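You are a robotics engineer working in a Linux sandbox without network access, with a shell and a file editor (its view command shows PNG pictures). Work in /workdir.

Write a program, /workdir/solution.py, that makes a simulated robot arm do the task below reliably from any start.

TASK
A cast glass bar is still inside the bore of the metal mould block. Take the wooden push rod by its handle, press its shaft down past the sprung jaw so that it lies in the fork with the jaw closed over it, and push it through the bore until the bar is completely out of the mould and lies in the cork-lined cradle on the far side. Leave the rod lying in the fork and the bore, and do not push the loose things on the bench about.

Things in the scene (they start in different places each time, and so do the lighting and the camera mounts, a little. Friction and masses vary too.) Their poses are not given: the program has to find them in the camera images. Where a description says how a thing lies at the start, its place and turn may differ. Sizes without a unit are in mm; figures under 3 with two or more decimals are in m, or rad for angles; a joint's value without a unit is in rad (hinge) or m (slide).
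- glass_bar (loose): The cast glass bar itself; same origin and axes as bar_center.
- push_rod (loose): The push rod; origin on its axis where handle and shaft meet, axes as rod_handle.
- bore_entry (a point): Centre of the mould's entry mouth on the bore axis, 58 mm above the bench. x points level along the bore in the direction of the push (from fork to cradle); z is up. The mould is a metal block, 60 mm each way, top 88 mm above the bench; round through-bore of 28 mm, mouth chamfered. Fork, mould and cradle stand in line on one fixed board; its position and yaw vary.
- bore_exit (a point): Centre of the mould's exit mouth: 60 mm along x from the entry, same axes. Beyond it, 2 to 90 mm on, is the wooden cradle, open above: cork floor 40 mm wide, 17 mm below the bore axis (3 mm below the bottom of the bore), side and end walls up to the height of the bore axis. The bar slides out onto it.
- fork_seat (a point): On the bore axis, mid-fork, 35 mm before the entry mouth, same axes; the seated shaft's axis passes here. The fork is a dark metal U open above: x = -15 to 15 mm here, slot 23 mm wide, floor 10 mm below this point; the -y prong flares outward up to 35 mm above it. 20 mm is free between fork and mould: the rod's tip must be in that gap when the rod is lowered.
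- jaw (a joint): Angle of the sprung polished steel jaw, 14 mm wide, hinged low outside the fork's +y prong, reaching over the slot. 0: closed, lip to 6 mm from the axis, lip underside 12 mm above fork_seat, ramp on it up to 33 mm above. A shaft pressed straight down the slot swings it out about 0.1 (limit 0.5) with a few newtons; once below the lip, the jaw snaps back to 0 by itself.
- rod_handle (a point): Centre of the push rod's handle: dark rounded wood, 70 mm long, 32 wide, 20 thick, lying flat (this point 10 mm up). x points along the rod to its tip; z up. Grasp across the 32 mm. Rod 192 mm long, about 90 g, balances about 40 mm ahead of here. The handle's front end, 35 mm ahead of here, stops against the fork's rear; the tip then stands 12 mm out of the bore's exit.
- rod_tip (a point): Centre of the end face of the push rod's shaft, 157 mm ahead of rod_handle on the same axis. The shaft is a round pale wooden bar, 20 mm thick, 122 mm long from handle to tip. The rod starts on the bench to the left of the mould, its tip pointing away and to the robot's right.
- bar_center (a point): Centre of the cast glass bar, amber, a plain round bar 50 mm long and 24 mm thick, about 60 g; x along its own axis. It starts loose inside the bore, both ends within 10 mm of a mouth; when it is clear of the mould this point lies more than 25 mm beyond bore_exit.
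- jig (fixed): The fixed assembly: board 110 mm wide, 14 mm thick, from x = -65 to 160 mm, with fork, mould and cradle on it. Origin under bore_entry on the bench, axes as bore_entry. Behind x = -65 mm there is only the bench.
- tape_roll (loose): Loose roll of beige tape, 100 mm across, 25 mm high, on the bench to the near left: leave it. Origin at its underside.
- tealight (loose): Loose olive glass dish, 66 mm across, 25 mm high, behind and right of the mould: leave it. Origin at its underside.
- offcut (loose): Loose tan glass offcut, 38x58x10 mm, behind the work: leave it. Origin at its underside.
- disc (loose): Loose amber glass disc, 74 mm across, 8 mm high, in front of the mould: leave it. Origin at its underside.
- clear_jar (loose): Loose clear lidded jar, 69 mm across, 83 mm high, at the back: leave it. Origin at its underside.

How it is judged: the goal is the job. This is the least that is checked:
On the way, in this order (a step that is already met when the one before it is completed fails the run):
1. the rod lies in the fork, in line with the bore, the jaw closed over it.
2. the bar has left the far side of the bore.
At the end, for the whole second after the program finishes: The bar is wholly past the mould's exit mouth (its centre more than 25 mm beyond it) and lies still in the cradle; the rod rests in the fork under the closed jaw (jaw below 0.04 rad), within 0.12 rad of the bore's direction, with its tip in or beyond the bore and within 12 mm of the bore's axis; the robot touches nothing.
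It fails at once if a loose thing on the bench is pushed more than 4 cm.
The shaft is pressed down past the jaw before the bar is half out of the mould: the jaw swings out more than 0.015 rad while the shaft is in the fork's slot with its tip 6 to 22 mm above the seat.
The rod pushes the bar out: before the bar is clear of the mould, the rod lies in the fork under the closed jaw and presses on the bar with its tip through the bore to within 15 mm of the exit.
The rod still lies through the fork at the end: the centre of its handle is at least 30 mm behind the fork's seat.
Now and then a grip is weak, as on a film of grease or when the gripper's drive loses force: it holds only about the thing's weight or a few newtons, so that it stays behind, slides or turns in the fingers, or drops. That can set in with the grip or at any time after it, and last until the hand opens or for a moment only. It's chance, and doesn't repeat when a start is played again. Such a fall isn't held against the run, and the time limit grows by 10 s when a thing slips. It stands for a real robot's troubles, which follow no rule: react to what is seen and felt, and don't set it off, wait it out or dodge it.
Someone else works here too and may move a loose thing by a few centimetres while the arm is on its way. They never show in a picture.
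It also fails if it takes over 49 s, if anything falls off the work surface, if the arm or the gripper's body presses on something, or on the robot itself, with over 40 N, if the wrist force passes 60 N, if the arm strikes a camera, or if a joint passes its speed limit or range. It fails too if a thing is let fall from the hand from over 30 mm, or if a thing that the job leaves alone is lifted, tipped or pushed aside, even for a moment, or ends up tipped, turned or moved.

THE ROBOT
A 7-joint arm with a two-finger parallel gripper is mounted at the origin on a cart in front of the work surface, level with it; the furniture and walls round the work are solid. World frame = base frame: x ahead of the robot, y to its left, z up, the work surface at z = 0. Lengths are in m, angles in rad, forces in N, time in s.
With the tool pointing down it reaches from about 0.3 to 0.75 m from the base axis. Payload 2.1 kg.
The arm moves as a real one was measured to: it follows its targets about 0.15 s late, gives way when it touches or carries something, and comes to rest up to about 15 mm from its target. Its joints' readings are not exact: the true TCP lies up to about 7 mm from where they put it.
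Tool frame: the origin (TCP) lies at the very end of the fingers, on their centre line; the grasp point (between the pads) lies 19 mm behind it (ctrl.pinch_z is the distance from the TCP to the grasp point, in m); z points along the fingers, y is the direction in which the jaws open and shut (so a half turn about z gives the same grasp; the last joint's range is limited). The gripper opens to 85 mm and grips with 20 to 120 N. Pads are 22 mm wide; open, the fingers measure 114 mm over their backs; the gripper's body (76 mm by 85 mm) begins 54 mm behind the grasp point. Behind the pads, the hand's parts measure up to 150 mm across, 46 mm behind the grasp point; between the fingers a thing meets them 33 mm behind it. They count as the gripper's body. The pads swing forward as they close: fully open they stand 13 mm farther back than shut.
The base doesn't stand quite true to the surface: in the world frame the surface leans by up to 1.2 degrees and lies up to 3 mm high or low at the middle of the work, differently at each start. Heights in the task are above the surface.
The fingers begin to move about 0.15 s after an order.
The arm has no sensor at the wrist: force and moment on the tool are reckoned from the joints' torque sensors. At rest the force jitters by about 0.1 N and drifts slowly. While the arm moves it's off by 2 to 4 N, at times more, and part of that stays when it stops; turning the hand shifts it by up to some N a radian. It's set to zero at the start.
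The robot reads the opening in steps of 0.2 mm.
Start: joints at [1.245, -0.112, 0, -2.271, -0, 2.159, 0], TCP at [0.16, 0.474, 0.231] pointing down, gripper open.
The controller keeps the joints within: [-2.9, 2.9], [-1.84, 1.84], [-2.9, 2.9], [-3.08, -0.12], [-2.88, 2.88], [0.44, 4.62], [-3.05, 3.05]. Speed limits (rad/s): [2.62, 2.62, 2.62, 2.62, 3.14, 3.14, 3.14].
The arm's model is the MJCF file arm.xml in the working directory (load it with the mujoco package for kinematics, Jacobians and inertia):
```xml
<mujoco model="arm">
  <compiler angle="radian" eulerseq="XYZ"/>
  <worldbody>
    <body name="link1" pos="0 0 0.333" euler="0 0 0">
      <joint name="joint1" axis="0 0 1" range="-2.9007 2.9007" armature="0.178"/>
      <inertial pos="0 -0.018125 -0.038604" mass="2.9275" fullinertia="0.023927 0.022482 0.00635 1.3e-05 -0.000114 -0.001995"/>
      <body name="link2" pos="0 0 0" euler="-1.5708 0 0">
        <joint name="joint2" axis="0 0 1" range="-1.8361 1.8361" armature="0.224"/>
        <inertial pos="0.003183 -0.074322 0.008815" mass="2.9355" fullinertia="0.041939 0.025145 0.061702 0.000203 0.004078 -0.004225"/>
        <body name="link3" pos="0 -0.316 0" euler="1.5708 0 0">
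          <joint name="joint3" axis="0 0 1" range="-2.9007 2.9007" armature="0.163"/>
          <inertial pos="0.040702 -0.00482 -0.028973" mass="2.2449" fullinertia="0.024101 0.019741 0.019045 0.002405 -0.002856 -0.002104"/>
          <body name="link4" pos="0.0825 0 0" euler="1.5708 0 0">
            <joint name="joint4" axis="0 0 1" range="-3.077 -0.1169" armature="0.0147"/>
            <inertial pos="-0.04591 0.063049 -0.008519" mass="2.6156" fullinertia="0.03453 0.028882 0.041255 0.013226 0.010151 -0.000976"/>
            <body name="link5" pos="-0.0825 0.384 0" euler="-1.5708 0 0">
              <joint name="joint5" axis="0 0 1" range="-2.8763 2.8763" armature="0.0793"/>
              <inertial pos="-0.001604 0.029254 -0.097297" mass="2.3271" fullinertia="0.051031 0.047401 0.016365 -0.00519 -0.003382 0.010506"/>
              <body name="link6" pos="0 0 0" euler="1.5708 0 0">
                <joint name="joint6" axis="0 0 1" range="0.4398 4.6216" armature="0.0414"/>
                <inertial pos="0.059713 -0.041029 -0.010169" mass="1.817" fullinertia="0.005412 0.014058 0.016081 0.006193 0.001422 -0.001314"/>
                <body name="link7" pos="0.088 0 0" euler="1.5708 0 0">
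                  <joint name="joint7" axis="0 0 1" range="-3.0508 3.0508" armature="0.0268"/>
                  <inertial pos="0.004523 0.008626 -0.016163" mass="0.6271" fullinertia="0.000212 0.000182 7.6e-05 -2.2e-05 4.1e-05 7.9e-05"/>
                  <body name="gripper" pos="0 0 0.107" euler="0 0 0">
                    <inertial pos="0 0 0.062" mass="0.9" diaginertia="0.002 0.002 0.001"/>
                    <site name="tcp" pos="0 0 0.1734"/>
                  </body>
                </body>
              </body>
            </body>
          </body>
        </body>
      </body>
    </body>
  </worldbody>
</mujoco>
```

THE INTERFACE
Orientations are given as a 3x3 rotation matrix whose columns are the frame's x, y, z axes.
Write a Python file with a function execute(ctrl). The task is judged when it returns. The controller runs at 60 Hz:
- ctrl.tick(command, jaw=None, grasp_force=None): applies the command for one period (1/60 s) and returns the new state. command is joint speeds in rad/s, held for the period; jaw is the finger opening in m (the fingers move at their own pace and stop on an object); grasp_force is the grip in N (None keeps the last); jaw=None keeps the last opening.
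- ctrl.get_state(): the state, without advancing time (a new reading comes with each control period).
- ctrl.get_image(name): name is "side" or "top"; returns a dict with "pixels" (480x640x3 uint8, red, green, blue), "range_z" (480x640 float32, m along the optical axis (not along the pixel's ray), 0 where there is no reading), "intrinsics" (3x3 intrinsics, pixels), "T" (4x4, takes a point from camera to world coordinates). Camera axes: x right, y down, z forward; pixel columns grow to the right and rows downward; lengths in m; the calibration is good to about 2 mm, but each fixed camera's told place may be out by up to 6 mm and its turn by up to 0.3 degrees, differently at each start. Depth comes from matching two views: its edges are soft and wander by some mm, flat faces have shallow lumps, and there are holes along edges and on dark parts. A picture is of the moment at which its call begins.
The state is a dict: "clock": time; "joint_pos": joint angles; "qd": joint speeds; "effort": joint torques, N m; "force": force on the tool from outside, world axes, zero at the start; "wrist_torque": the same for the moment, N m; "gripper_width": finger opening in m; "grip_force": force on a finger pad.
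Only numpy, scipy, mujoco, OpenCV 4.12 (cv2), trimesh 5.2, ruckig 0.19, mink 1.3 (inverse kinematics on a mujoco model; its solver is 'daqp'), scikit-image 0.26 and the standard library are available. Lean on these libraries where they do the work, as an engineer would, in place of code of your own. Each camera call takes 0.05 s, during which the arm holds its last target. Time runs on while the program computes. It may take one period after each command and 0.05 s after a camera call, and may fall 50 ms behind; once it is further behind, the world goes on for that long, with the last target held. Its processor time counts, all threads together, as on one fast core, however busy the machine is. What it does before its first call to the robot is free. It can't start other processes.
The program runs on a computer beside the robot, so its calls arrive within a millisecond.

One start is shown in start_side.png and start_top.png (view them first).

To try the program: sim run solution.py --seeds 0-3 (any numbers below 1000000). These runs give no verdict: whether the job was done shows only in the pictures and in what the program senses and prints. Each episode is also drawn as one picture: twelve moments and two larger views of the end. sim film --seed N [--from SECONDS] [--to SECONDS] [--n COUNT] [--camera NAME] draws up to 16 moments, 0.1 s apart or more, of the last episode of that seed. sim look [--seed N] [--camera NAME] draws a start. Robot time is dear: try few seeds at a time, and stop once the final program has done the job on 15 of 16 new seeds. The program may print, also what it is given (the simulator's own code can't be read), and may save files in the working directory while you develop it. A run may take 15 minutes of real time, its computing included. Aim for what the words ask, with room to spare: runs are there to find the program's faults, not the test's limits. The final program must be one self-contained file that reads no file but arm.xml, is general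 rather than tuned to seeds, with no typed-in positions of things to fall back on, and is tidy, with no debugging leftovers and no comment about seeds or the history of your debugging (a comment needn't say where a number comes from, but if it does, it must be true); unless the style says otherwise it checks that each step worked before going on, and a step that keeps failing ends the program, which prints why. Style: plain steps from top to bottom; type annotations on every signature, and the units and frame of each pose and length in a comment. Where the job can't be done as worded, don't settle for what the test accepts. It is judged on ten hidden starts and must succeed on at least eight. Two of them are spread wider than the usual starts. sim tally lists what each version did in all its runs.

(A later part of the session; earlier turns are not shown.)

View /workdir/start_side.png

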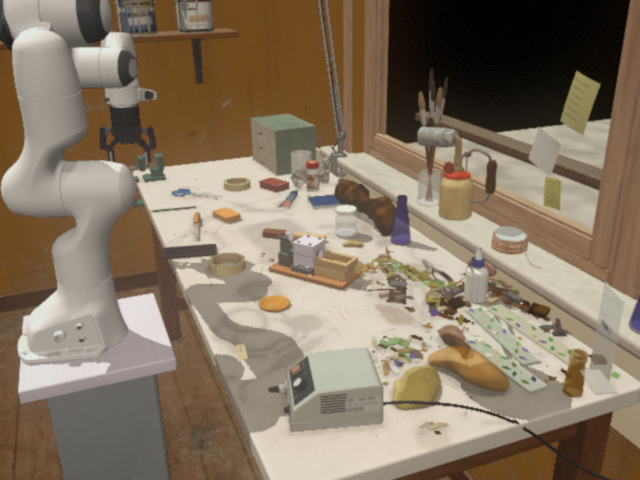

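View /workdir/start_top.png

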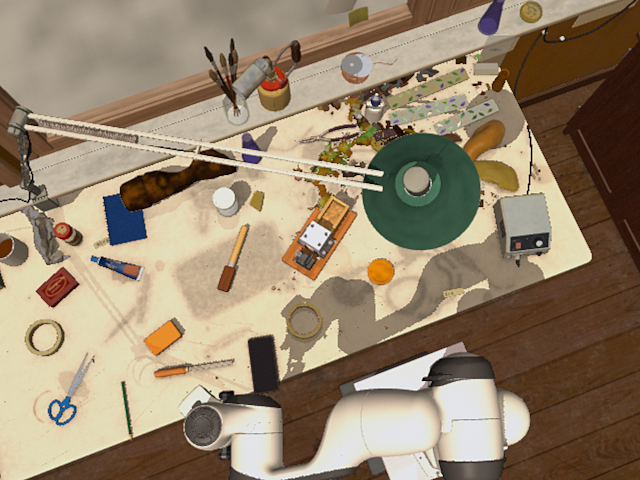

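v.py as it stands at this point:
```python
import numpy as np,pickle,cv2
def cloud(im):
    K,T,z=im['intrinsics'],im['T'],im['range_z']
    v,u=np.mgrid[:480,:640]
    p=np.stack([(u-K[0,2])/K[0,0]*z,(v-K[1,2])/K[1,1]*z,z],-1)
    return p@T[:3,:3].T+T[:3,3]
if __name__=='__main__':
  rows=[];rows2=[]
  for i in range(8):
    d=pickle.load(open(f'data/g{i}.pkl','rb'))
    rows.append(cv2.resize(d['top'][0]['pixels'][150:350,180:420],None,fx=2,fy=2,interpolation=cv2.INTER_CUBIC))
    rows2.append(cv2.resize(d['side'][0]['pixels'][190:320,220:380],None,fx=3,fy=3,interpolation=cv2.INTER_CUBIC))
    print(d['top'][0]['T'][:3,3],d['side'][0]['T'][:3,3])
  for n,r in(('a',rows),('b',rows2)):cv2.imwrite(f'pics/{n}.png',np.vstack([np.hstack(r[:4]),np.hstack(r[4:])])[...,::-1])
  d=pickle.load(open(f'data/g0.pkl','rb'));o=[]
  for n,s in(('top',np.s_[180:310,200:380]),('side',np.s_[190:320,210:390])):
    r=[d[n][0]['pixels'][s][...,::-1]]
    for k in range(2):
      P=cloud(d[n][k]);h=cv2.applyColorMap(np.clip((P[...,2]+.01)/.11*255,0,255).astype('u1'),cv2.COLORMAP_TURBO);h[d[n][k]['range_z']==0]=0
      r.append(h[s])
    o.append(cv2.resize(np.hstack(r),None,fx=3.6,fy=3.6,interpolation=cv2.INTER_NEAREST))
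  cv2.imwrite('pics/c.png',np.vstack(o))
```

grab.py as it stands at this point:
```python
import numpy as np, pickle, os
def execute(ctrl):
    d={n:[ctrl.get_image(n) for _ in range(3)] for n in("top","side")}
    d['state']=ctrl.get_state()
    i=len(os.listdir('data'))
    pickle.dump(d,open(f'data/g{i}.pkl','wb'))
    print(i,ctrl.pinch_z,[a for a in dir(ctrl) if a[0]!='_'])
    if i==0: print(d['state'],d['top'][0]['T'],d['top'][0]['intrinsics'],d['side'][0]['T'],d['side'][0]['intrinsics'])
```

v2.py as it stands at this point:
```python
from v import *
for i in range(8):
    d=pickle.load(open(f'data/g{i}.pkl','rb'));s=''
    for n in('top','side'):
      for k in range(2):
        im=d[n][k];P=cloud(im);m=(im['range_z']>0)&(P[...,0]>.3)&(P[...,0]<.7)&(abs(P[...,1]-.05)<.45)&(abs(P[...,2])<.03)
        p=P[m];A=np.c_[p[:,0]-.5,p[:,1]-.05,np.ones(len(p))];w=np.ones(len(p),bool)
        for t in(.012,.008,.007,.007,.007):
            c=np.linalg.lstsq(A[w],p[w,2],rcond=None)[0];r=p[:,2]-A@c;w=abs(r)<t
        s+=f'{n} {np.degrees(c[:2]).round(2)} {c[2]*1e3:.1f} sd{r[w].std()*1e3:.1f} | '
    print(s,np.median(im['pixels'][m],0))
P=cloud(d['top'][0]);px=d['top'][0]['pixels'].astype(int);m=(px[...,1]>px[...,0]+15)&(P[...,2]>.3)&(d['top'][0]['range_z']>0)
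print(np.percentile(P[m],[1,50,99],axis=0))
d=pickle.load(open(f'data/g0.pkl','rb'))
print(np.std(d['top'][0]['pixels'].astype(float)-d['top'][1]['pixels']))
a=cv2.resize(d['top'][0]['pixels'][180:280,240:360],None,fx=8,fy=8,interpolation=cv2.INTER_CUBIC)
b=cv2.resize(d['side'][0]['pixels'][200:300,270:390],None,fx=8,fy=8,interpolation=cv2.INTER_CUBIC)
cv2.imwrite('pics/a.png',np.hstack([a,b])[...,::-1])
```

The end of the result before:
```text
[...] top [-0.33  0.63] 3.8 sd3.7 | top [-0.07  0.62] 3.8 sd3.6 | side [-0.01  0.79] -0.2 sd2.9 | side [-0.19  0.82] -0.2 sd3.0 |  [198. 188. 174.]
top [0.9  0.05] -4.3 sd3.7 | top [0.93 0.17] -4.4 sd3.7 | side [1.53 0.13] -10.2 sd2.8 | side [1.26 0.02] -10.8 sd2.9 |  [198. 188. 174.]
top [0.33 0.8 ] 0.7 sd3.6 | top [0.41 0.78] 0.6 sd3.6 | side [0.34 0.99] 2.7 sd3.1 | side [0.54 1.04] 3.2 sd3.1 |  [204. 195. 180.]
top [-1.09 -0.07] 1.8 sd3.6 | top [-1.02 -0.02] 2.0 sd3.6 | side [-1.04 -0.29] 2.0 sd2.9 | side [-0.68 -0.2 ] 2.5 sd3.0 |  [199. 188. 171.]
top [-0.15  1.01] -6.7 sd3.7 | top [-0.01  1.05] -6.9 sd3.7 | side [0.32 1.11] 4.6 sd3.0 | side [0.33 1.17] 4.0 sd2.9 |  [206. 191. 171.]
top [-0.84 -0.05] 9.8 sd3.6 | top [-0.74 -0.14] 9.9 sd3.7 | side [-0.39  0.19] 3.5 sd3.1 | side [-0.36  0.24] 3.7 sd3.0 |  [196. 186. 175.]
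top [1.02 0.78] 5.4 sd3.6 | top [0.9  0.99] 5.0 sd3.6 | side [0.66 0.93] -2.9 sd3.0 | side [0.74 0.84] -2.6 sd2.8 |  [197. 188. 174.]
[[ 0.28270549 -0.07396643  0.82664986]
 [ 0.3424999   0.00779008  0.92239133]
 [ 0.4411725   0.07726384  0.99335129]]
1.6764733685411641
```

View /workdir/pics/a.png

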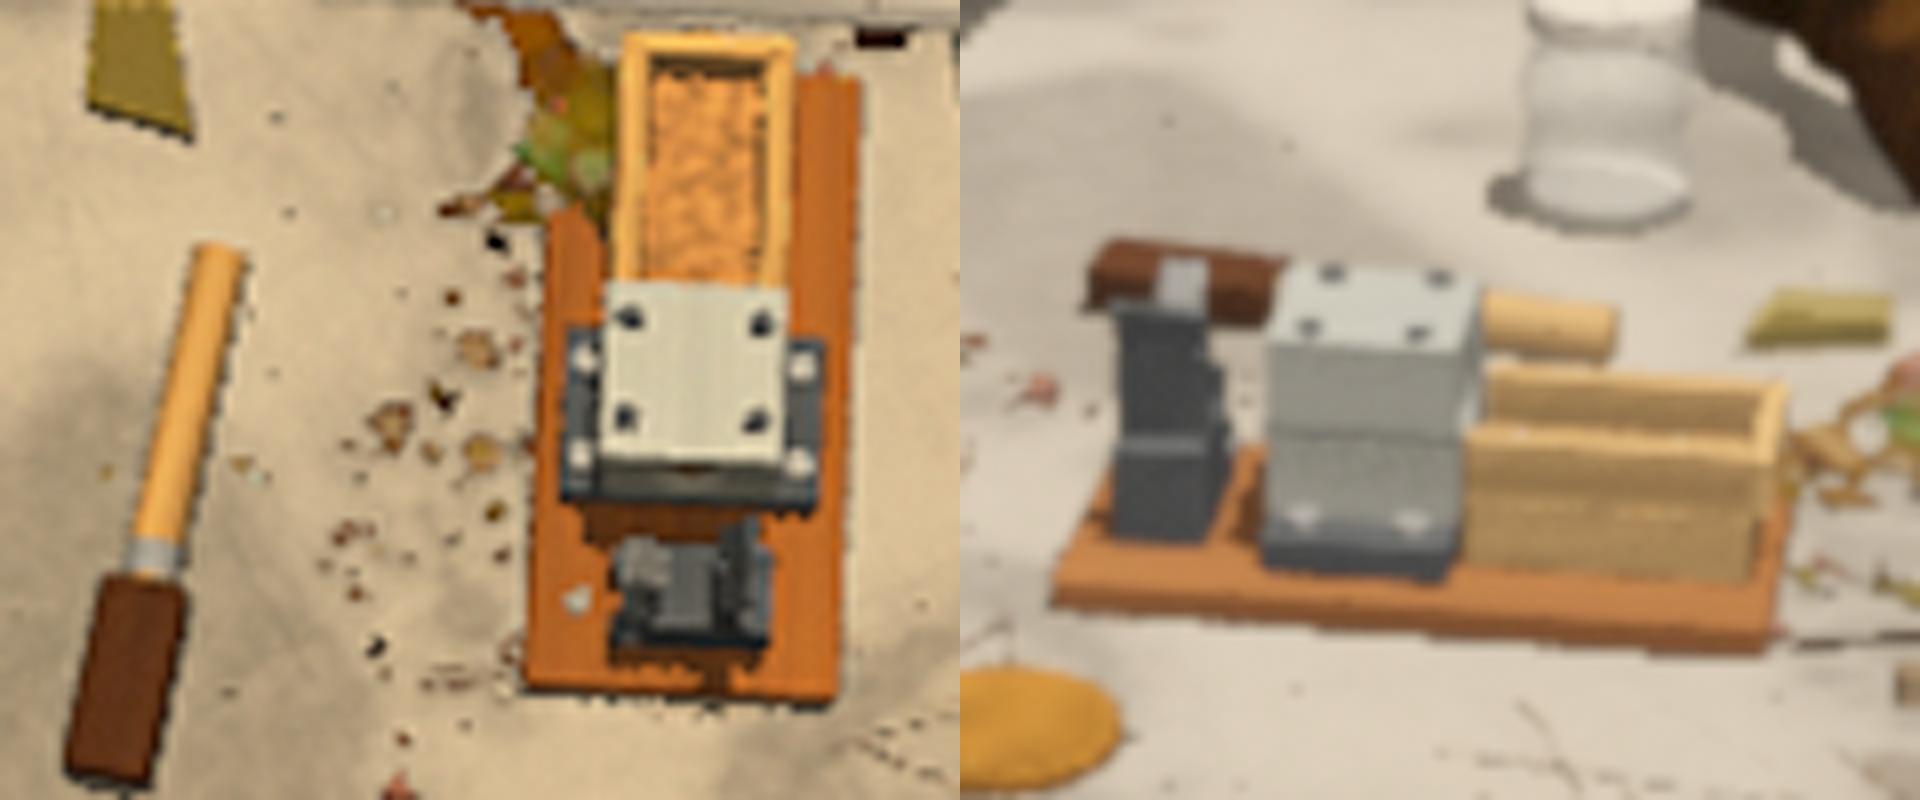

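```bash
cd /workdir; cat > v3.py <<'E'
from v import *
o=[]
for i in (0,1,4,6):
    d=pickle.load(open(f'data/g{i}.pkl','rb'));r=[]
    for n,s in(('top',np.s_[180:330,190:390]),('side',np.s_[190:340,200:400])):
        im=d[n][0];P=cloud(im);m=(im['range_z']>0)&(P[...,0]>.3)&(P[...,0]<.7)&(abs(P[...,1]-.05)<.45)&(abs(P[...,2])<.02)
        L=np.log((im['pixels']+4.)/(np.median(im['pixels'][m],0)+4))
        for f,sc in((L[...,0]-L[...,2],1.3),(L[...,0]-L[...,1],.9)):
            r.append(cv2.applyColorMap(np.clip((f[s]/sc+.2)/1.2*255,0,255).astype('u1'),cv2.COLORMAP_TURBO))
        if i==0:
            pts={'top':dict(handle=(255,265),shaft=(264,230),board=(343,220),mould=(326,226),cork=(328,205),fork=(332,258)),'side':dict(handle=(291,235),shaft=(343,241),board=(320,275),mould=(322,250),cradle=(350,265),fork=(295,247))}[n]
            print(n,{k:(round(L[v,u,0]-L[v,u,2],2),round(L[v,u,0]-L[v,u,1],2),round(L[v,u,1],2)) for k,(u,v) in pts.items()})
    o.append(np.hstack(r))
cv2.imwrite('pics/a.png',cv2.resize(np.vstack(o),None,fx=2.5,fy=2.5,interpolation=cv2.INTER_NEAREST))
E
python v3.py | sed 's/np.float64//g'
```

View /workdir/pics/a.png

```text
top {'handle': ((0.75), (0.43), (-1.13)), 'shaft': ((0.65), (0.2), (-0.06)), 'board': ((1.13), (0.43), (-0.49)), 'mould': ((-0.15), (-0.07), (0.13)), 'cork': ((0.71), (0.24), (-0.07)), 'fork': ((-0.26), (-0.1), (-1.21))}
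side {'handle': ((0.61), (0.35), (-1.26)), 'shaft': ((0.43), (0.15), (-0.24)), 'board': ((0.75), (0.34), (-0.52)), 'mould': ((-0.08), (-0.04), (-0.25)), 'cradle': ((0.45), (0.15), (-0.33)), 'fork': ((-0.18), (-0.1), (-0.96))}
```

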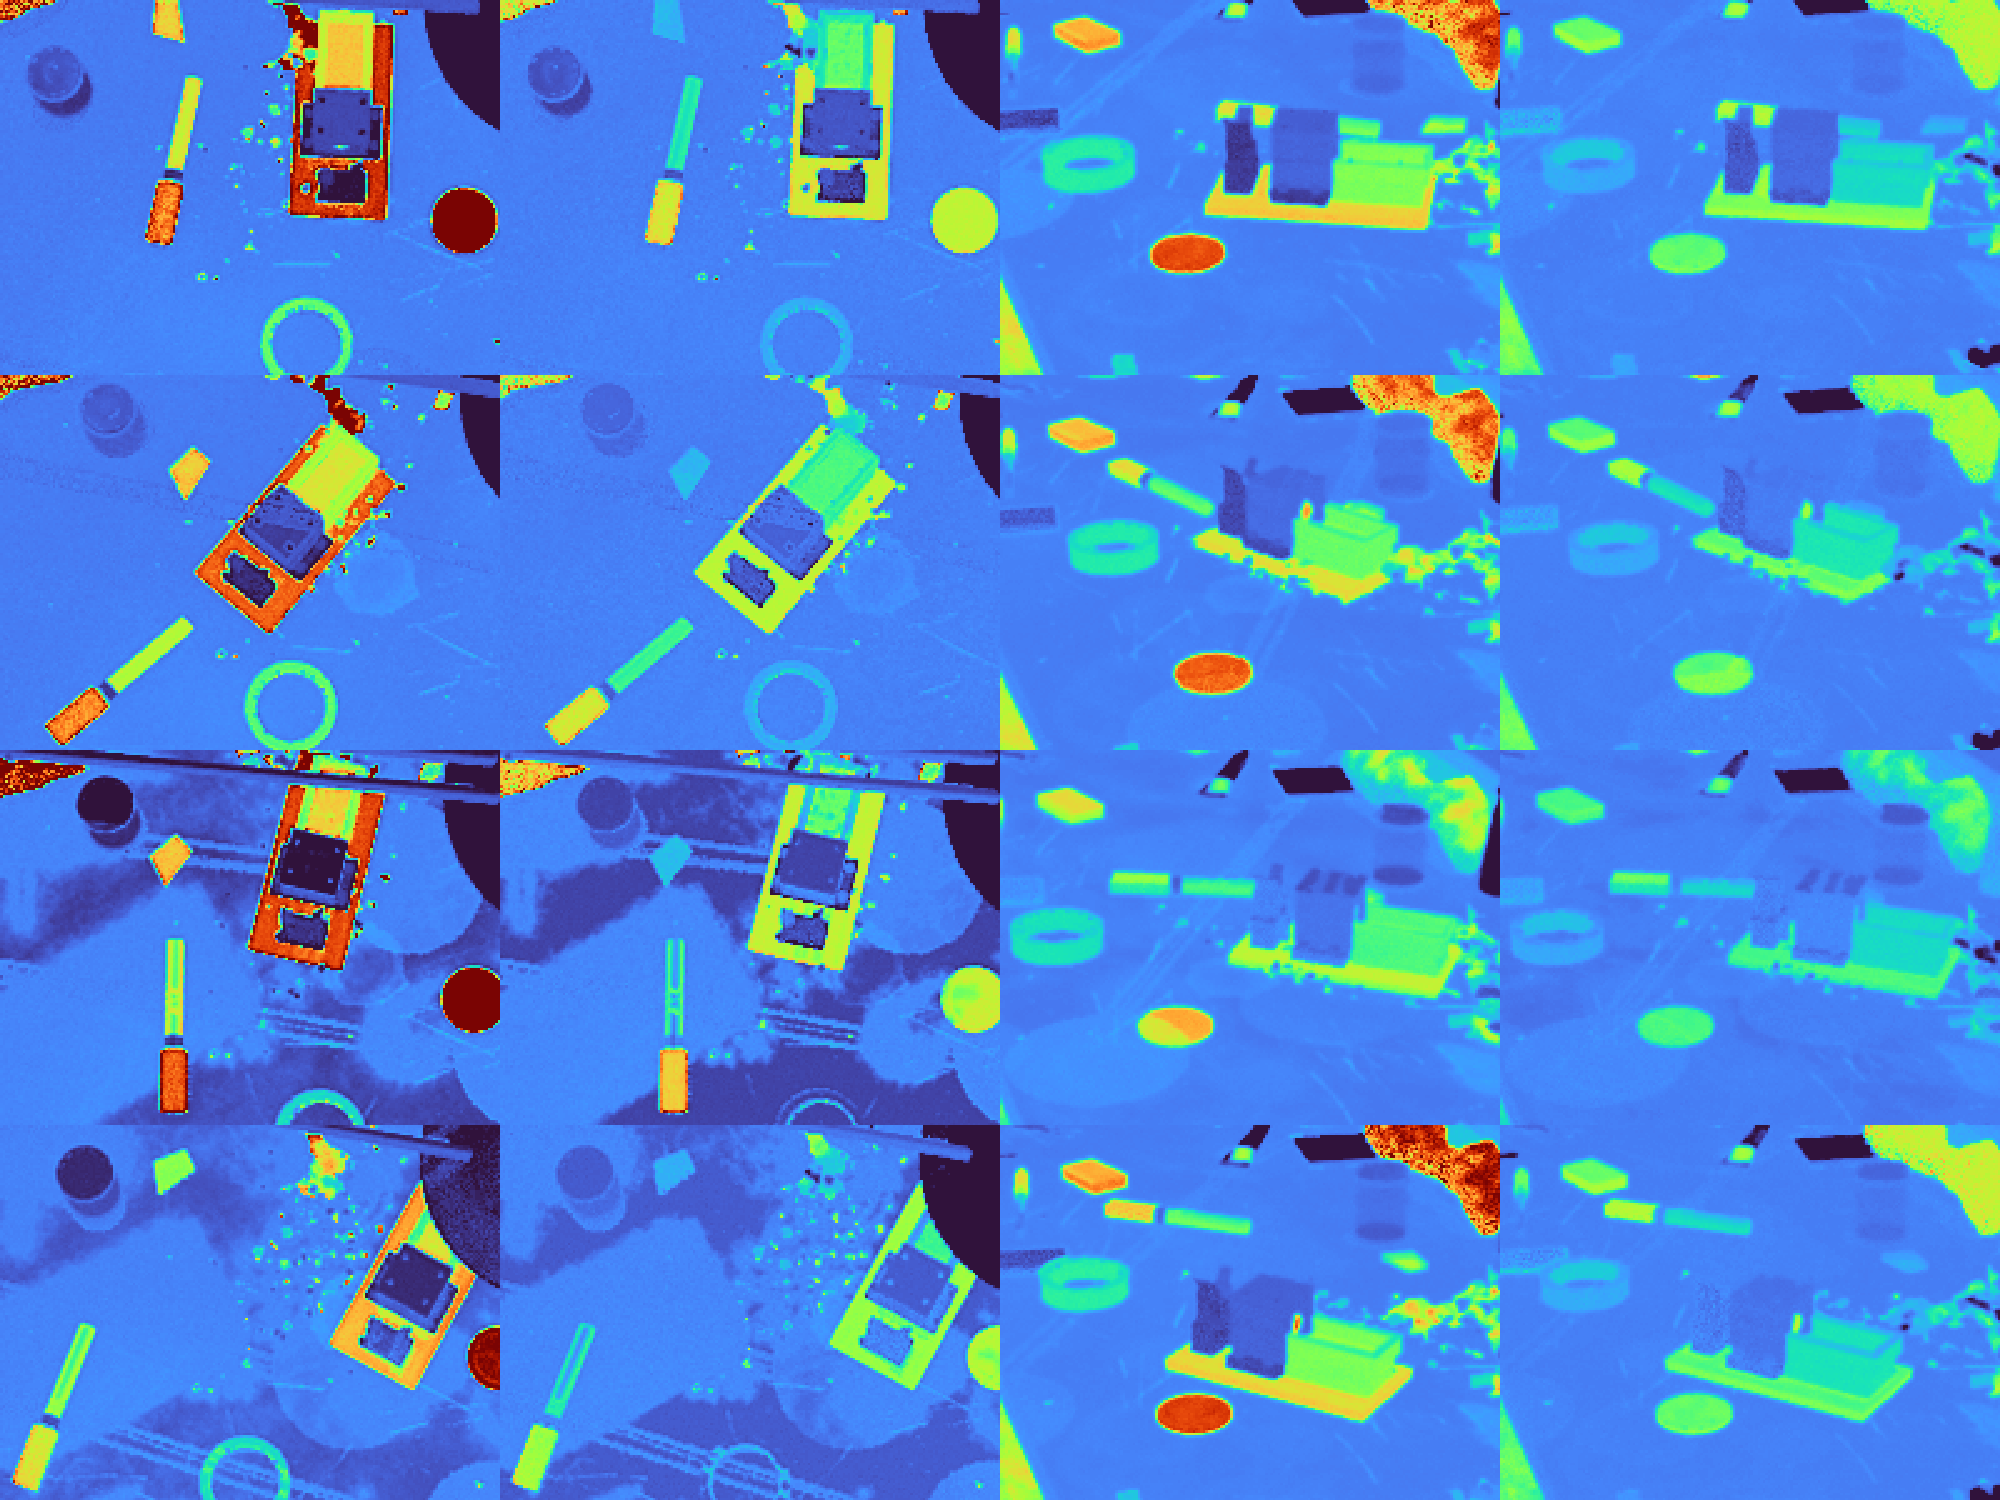

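```bash
cd /workdir; cat > vis.py <<'E'
from __future__ import annotations

import itertools
from dataclasses import dataclass, replace
from typing import Any, Callable

import cv2
import mink
import mujoco
import numpy as np
from scipy.optimize import least_squares
from scipy.spatial.transform import Rotation

Array = np.ndarray
cv2.setNumThreads(1)

WORK_X = (0.22, 0.80)  # m, world: the stretch of bench within reach
WORK_Y = (-0.40, 0.55)  # m, world


class StepFailed(Exception):
    """A step cannot be completed; the message says why."""


# ---------------------------------------------------------------- geometry

def pose(xyz: Any = (0, 0, 0), yaw: float = 0.0, pitch: float = 0.0) -> Array:
    """Pose from a position (m), a yaw (rad) and a pitch (rad, positive lowers the x axis)."""
    T = np.eye(4)
    T[:3, :3] = Rotation.from_euler("ZY", [yaw, pitch]).as_matrix()
    T[:3, 3] = xyz
    return T


def apply(T: Array, points: Any) -> Array:
    """Points (m) given in the frame T, expressed in T's parent frame."""
    return np.asarray(points) @ T[:3, :3].T + T[:3, 3]


def yaw_of(T: Array) -> float:
    """Heading of a pose's x axis in its parent frame, rad."""
    return float(np.arctan2(T[1, 0], T[0, 0]))


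def pitch_of(T: Array) -> float:
    """How far a pose's x axis points below level in its parent frame, rad."""
    return float(-np.arcsin(np.clip(T[2, 0], -1, 1)))


def box(x: tuple[float, float], y: tuple[float, float], z: tuple[float, float]) -> Array:
    """Corners (m) of a box whose extents are given in mm."""
    return np.array(list(itertools.product(x, y, z))) / 1000


def cylinder(x: tuple[float, float], radius: float) -> Array:
    """Rim points (m) of a cylinder along x whose sizes are given in mm."""
    turn = np.linspace(0, 2 * np.pi, 16, endpoint=False)
    return np.array([(end, radius * np.cos(a), radius * np.sin(a)) for end in x for a in turn]) / 1000


# Convex parts in the jig's frame, the lowest first.
BOARD = box((-65, 160), (-55, 55), (0, 14))
PLINTH = box((0, 60), (-42, 42), (14, 28))
FORK_FOOT = box((-50, -20), (-25, 25), (14, 48))
FORK_TOP = box((-50, -20), (-22, 20), (48, 90))
MOULD = box((0, 60), (-30, 30), (28, 88))
CRADLE = box((62, 156), (-27, 27), (14, 58))
# Convex parts in the rod's frame.
HANDLE = np.vstack([box((-35, 35), (-16, 16), (-7, 7)), box((-33, 33), (-13, 13), (-10, 10))])
FERRULE = cylinder((35, 49), 10)
SHAFT = cylinder((49, 157), 10)


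# ---------------------------------------------------------------- pictures

@dataclass
class View:
    """One camera picture, placed in the bench frame."""
    T: Array  # camera pose, bench frame, m
    K: Array  # intrinsics, pixels
    depth: Array  # m along the optical axis, 0 where unknown
    colour: Array  # red, green, blue as shares of the bare bench's

    def project(self, points: Array) -> tuple[Array, Array]:
        """Pixels (column, row) and depths (m) of points in the bench frame (m)."""
        local = (points - self.T[:3, 3]) @ self.T[:3, :3]
        return (local @ self.K.T)[..., :2] / local[..., 2:], local[..., 2]

    def cloud(self) -> Array:
        """The point (m, bench frame) seen at each pixel; NaN where there is no depth."""
        rows, cols = np.indices(self.depth.shape)
        rays = np.dstack([cols, rows, np.ones_like(rows)]) @ np.linalg.inv(self.K).T
        return apply(self.T, rays * np.where(self.depth > 0, self.depth, np.nan)[..., None])


def redness(colour: Array) -> Array:
    """Log of red over green: zero on the bench, in light or shadow, and positive on wood."""
    return np.log(colour[..., 0] / colour[..., 1])


def in_work_area(points: Array) -> Array:
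    """Which points (m, bench frame) are over the reachable stretch of bench."""
    x, y = points[..., 0], points[..., 1]
    return (x > WORK_X[0]) & (x < WORK_X[1]) & (y > WORK_Y[0]) & (y < WORK_Y[1])


def sample(image: Array, pixels: Array) -> Array:
    """Image values at the nearest pixels (column, row)."""
    cols = np.clip(np.rint(pixels[..., 0]).astype(int), 0, image.shape[1] - 1)
    rows = np.clip(np.rint(pixels[..., 1]).astype(int), 0, image.shape[0] - 1)
    return image[rows, cols]


def fit_bench(view: View) -> tuple[Array, Array]:
    """The bench's plane z = a x + b y + c as (a, b, c in m), and its colour, in the view's frame."""
    cloud = view.cloud()
    near = in_work_area(cloud) & (np.abs(cloud[..., 2]) < 0.03) & (cloud[..., 0] > 0.3)
    colour = np.median(view.colour[near], axis=0)
    points = cloud[near & (np.abs(redness(view.colour / colour)) < 0.04)]
    basis = np.c_[points[:, :2], np.ones(len(points))]
    keep = np.ones(len(points), bool)
    for band in (0.015, 0.010, 0.008, 0.008, 0.008):  # m
        plane = np.linalg.lstsq(basis[keep], points[keep, 2], rcond=None)[0]
        keep = np.abs(basis @ plane - points[:, 2]) < band
    return plane, colour


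def plane_pose(plane: Array) -> Array:
    """Pose (m) of the frame that lies in the plane z = a x + b y + c, in the plane's own parent frame."""
    T = pose((0, 0, plane[2]))
    T[:3, :3] = Rotation.from_rotvec([plane[1], -plane[0], 0]).as_matrix()
    return T


def coverage(view: View, corners: Array, pixels: Array, grow: float = 0.0) -> Array:
    """Share of each pixel covered by the convex hull of corners (m, bench frame), grown by some pixels."""
    hull = cv2.convexHull(view.project(corners)[0].astype(np.float32))[:, 0]
    edges = np.roll(hull, -1, axis=0) - hull
    normals = np.c_[edges[:, 1], -edges[:, 0]] / (np.linalg.norm(edges, axis=1, keepdims=True) + 1e-9)
    outside = (normals @ pixels.T - (normals * hull).sum(1)[:, None]).max(0) - grow
    return 0.5 - 0.5 * np.tanh(outside / 0.9)


class Silhouette:
    """Compares the redness of a model made of convex parts with that of one picture."""

    def __init__(self, view: View, parts: list[Array], T: Array, backdrop: Array | None = None,
                 screens: tuple[Array, ...] = ()) -> None:
        """parts: in the frame T (m, bench frame), in drawing order; screens: things in front (m, bench frame)."""
        self.view, self.parts = view, parts
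        region = np.zeros(view.depth.shape, np.uint8)
        for part in parts:
            cv2.fillConvexPoly(region, cv2.convexHull(np.int32(view.project(apply(T, part))[0].round())), 1)
        nearest = view.project(apply(T, np.vstack(parts)))[1].min()
        blocked = np.uint8((view.depth > 0) & (view.depth < nearest - 0.04))
        region = cv2.dilate(region, np.ones((11, 11))) > cv2.dilate(blocked, np.ones((7, 7)))
        pixels = np.argwhere(region)[:, ::-1].astype(np.float32)
        for screen in screens:
            pixels = pixels[coverage(view, screen, pixels, grow=2.0) < 0.5]
        self.pixels = pixels
        self.seen = sample(view.colour, pixels)[:, :2]
        self.behind = np.ones_like(self.seen) if backdrop is None else sample(backdrop, pixels)[:, :2]
        self.owner = np.full(len(pixels), -1)
        for index, part in enumerate(parts):
            self.owner[coverage(view, apply(T, part), pixels) > 0.6] = index
        self.paints = [np.median(self.seen[self.owner == index], axis=0) if (self.owner == index).any()
                       else np.ones(2) for index in range(len(parts))]

    def mismatch(self, T: Array) -> Array:
        """Redness drawn less redness seen, per pixel, with the model at T (m, bench frame)."""
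        drawn = self.behind
        for part, paint in zip(self.parts, self.paints):
            drawn = drawn + coverage(self.view, apply(T, part), self.pixels)[:, None] * (paint - drawn)
        return redness(drawn) - redness(self.seen)


def minimise(residuals: Callable[[Array], Array], count: int) -> Array:
    """Robust fit of count small corrections (m or rad), starting from zero."""
    def jacobian(x: Array) -> Array:
        here = residuals(x)
        return np.stack([(residuals(x + step) - here) / 2e-4 for step in 2e-4 * np.eye(count)], axis=1)

    return least_squares(residuals, np.zeros(count), jacobian, loss="soft_l1", f_scale=0.04,
                         x_scale="jac", ftol=1e-3, max_nfev=10).x


# ---------------------------------------------------------------- finding the jig

def search_jig(views: list[View]) -> Array:
    """Rough pose of the jig (m, bench frame), from the heights and colours of its upper faces."""
    faces = [  # x span, y span, height (mm) and redness range of each face
        ((8, 52), (-22, 22), 88, (-0.3, 0.06)), ((-45, -25), (-18, -14), 75, (-0.3, 0.06)),
        ((-45, -25), (14, 18), 75, (-0.3, 0.06)), ((75, 145), (-22, 22), 52, (0.07, 0.35)),
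        ((-58, 150), (-50, -46), 14, (0.2, 0.7)), ((-58, 150), (46, 50), 14, (0.2, 0.7)),
        ((-61, -57), (-45, 45), 14, (0.2, 0.7))]
    spots = np.array([(x / 1000, y / 1000, z / 1000, *reds) for xs, ys, z, reds in faces
                      for x in np.linspace(*xs, 4) for y in np.linspace(*ys, 3)])
    clouds = [view.cloud() for view in views]
    tops = np.vstack([c[in_work_area(c) & (np.abs(c[..., 2] - 0.088) < 0.008) & (redness(v.colour) < 0.06)]
                      for c, v in zip(clouds, views)])
    centres = np.unique(np.round(tops[:, :2] / 0.008), axis=0) * 0.008
    if not len(centres):
        raise StepFailed("nothing as high as the mould is in view")
    reds = [redness(view.colour) for view in views]
    best_score, best = 0.0, np.eye(4)
    for yaw in np.arange(-np.pi, np.pi, 0.1):
        origins = np.c_[centres, np.zeros(len(centres))] - apply(pose(yaw=yaw), (0.03, 0, 0))
        points = origins[:, None] + apply(pose(yaw=yaw), spots[:, :3])
        score = np.zeros(len(origins))
        for view, cloud, red in zip(views, clouds, reds):
            pixels = view.project(points)[0]
            level = np.abs(sample(cloud[..., 2], pixels) - spots[:, 2]) < 0.015
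            seen = sample(red, pixels)
            score += (level & (seen > spots[:, 3]) & (seen < spots[:, 4])).mean(1) / len(views)
        if score.max() > best_score:
            best_score, best = score.max(), pose(origins[score.argmax()], yaw)
    print('jigscore', round(best_score, 2), len(centres))  #DBG
    if best_score < 0.25:
        raise StepFailed("the jig is not in view")
    return best


def refine_jig(views: list[View], rough: Array) -> list[Array]:
    """The jig's pose (m, bench frame) as each camera has it: one heading, but a position apiece."""
    poses = [rough] * len(views)
    for _ in range(3):
        models = []
        for view, T in zip(views, poses):
            eye = apply(np.linalg.inv(T), view.T[:3, 3])
            upright = sorted([PLINTH, MOULD, FORK_FOOT, FORK_TOP, CRADLE], key=lambda p: -abs(p[:, 0].mean() - eye[0]))
            models.append(Silhouette(view, [BOARD, *upright], T))

        def moved(x: Array) -> list[Array]:
            return [T @ pose((x[1 + 2 * i], x[2 + 2 * i], 0), x[0]) for i, T in enumerate(poses)]

        poses = moved(minimise(lambda x: np.concatenate([m.mismatch(T) for m, T in zip(models, moved(x))]),
                               1 + 2 * len(views)))
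    return poses
E
cat > t1.py <<'E'
import os;os.environ['OPENBLAS_NUM_THREADS']='1'
from vis import *
import pickle,time,sys
def load(d,k=0):
    vs=[]
    for n in('top','side'):
        im=d[n][k];v=View(im['T'],im['intrinsics'],im['range_z'],im['pixels']+np.float32(4))
        pl,c=fit_bench(v);vs.append(replace(v,T=np.linalg.inv(plane_pose(pl))@v.T,colour=v.colour/c))
    return vs
def draw(v,parts,T,ctr,sc=5,w=48,h=48):
    c=v.project(apply(T,ctr))[0].astype(int);o=c-[w,h]
    im=np.clip(v.colour[o[1]:o[1]+2*h,o[0]:o[0]+2*w]*190,0,255).astype('u1')[...,::-1]
    im=cv2.resize(im,None,fx=sc,fy=sc,interpolation=cv2.INTER_CUBIC)
    for p in parts:
        cv2.polylines(im,[cv2.convexHull(np.int32(((v.project(apply(T,p))[0]-o+.5)*sc-.5).round()))],True,(0,255,0),1)
    return im
J=[BOARD,PLINTH,MOULD,FORK_FOOT,FORK_TOP,CRADLE]
if __name__=='__main__':
  ims=[]
  for i in range(8):
    d=pickle.load(open(f'data/g{i}.pkl','rb'))
    t=time.process_time();vs=load(d);t1=time.process_time();r=search_jig(vs);t2=time.process_time();ps=refine_jig(vs,r);t3=time.process_time()
    print(i,np.round([t1-t,t2-t1,t3-t2],2),[(np.round(T[:2,3]*1e3,1),round(yaw_of(T),3)) for T in[r]+ps])
    ims.append(np.hstack([draw(v,J,T,(.045,0,.03)) for v,T in zip(vs,ps)]))
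  cv2.imwrite('pics/a.png',np.vstack([np.hstack(ims[i:i+2]) for i in(0,2,4,6)]))
E
python t1.py
```

View /workdir/pics/a.png

```text
jigscore 0.65 209
0 [0.4  0.29 0.3 ] [(array([518.3,  79.5]), -0.542), (array([509.3,  85.9]), -0.527), (array([519.6,  80.6]), -0.527)]
jigscore 0.71 178
1 [0.22 0.22 0.28] [(array([544.9, 185.9]), -1.042), (array([548.4, 184.1]), -1.093), (array([544.9, 189.7]), -1.093)]
jigscore 0.8 192
2 [0.23 0.22 0.23] [(array([449.9, 164.3]), -0.742), (array([449.1, 165.6]), -0.743), (array([455.1, 178.5]), -0.743)]
jigscore 0.62 195
3 [0.13 0.22 0.17] [(array([560.9,  25.9]), -1.042), (array([563.7,  27.3]), -1.041), (array([560.6,  33. ]), -1.041)]
jigscore 0.63 213
4 [0.16 0.21 0.2 ] [(array([569.9, 100.3]), -0.742), (array([565.3, 108.2]), -0.686), (array([572.7, 111.3]), -0.686)]
jigscore 0.65 179
5 [0.14 0.18 0.22] [(array([582.3, 128.3]), -0.942), (array([578.5, 133.3]), -0.923), (array([576.4, 136.7]), -0.923)]
jigscore 0.68 180
6 [0.13 0.18 0.19] [(array([460. ,  30.4]), -0.842), (array([462.4,  31.7]), -0.873), (array([468.6,  44.9]), -0.873)]
jigscore 0.62 178
7 [0.17 0.22 0.2 ] [(array([630.3,  48.3]), -0.942), (array([633.2,  45.4]), -0.96), (array([628.8,  57.2]), -0.96)]
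```

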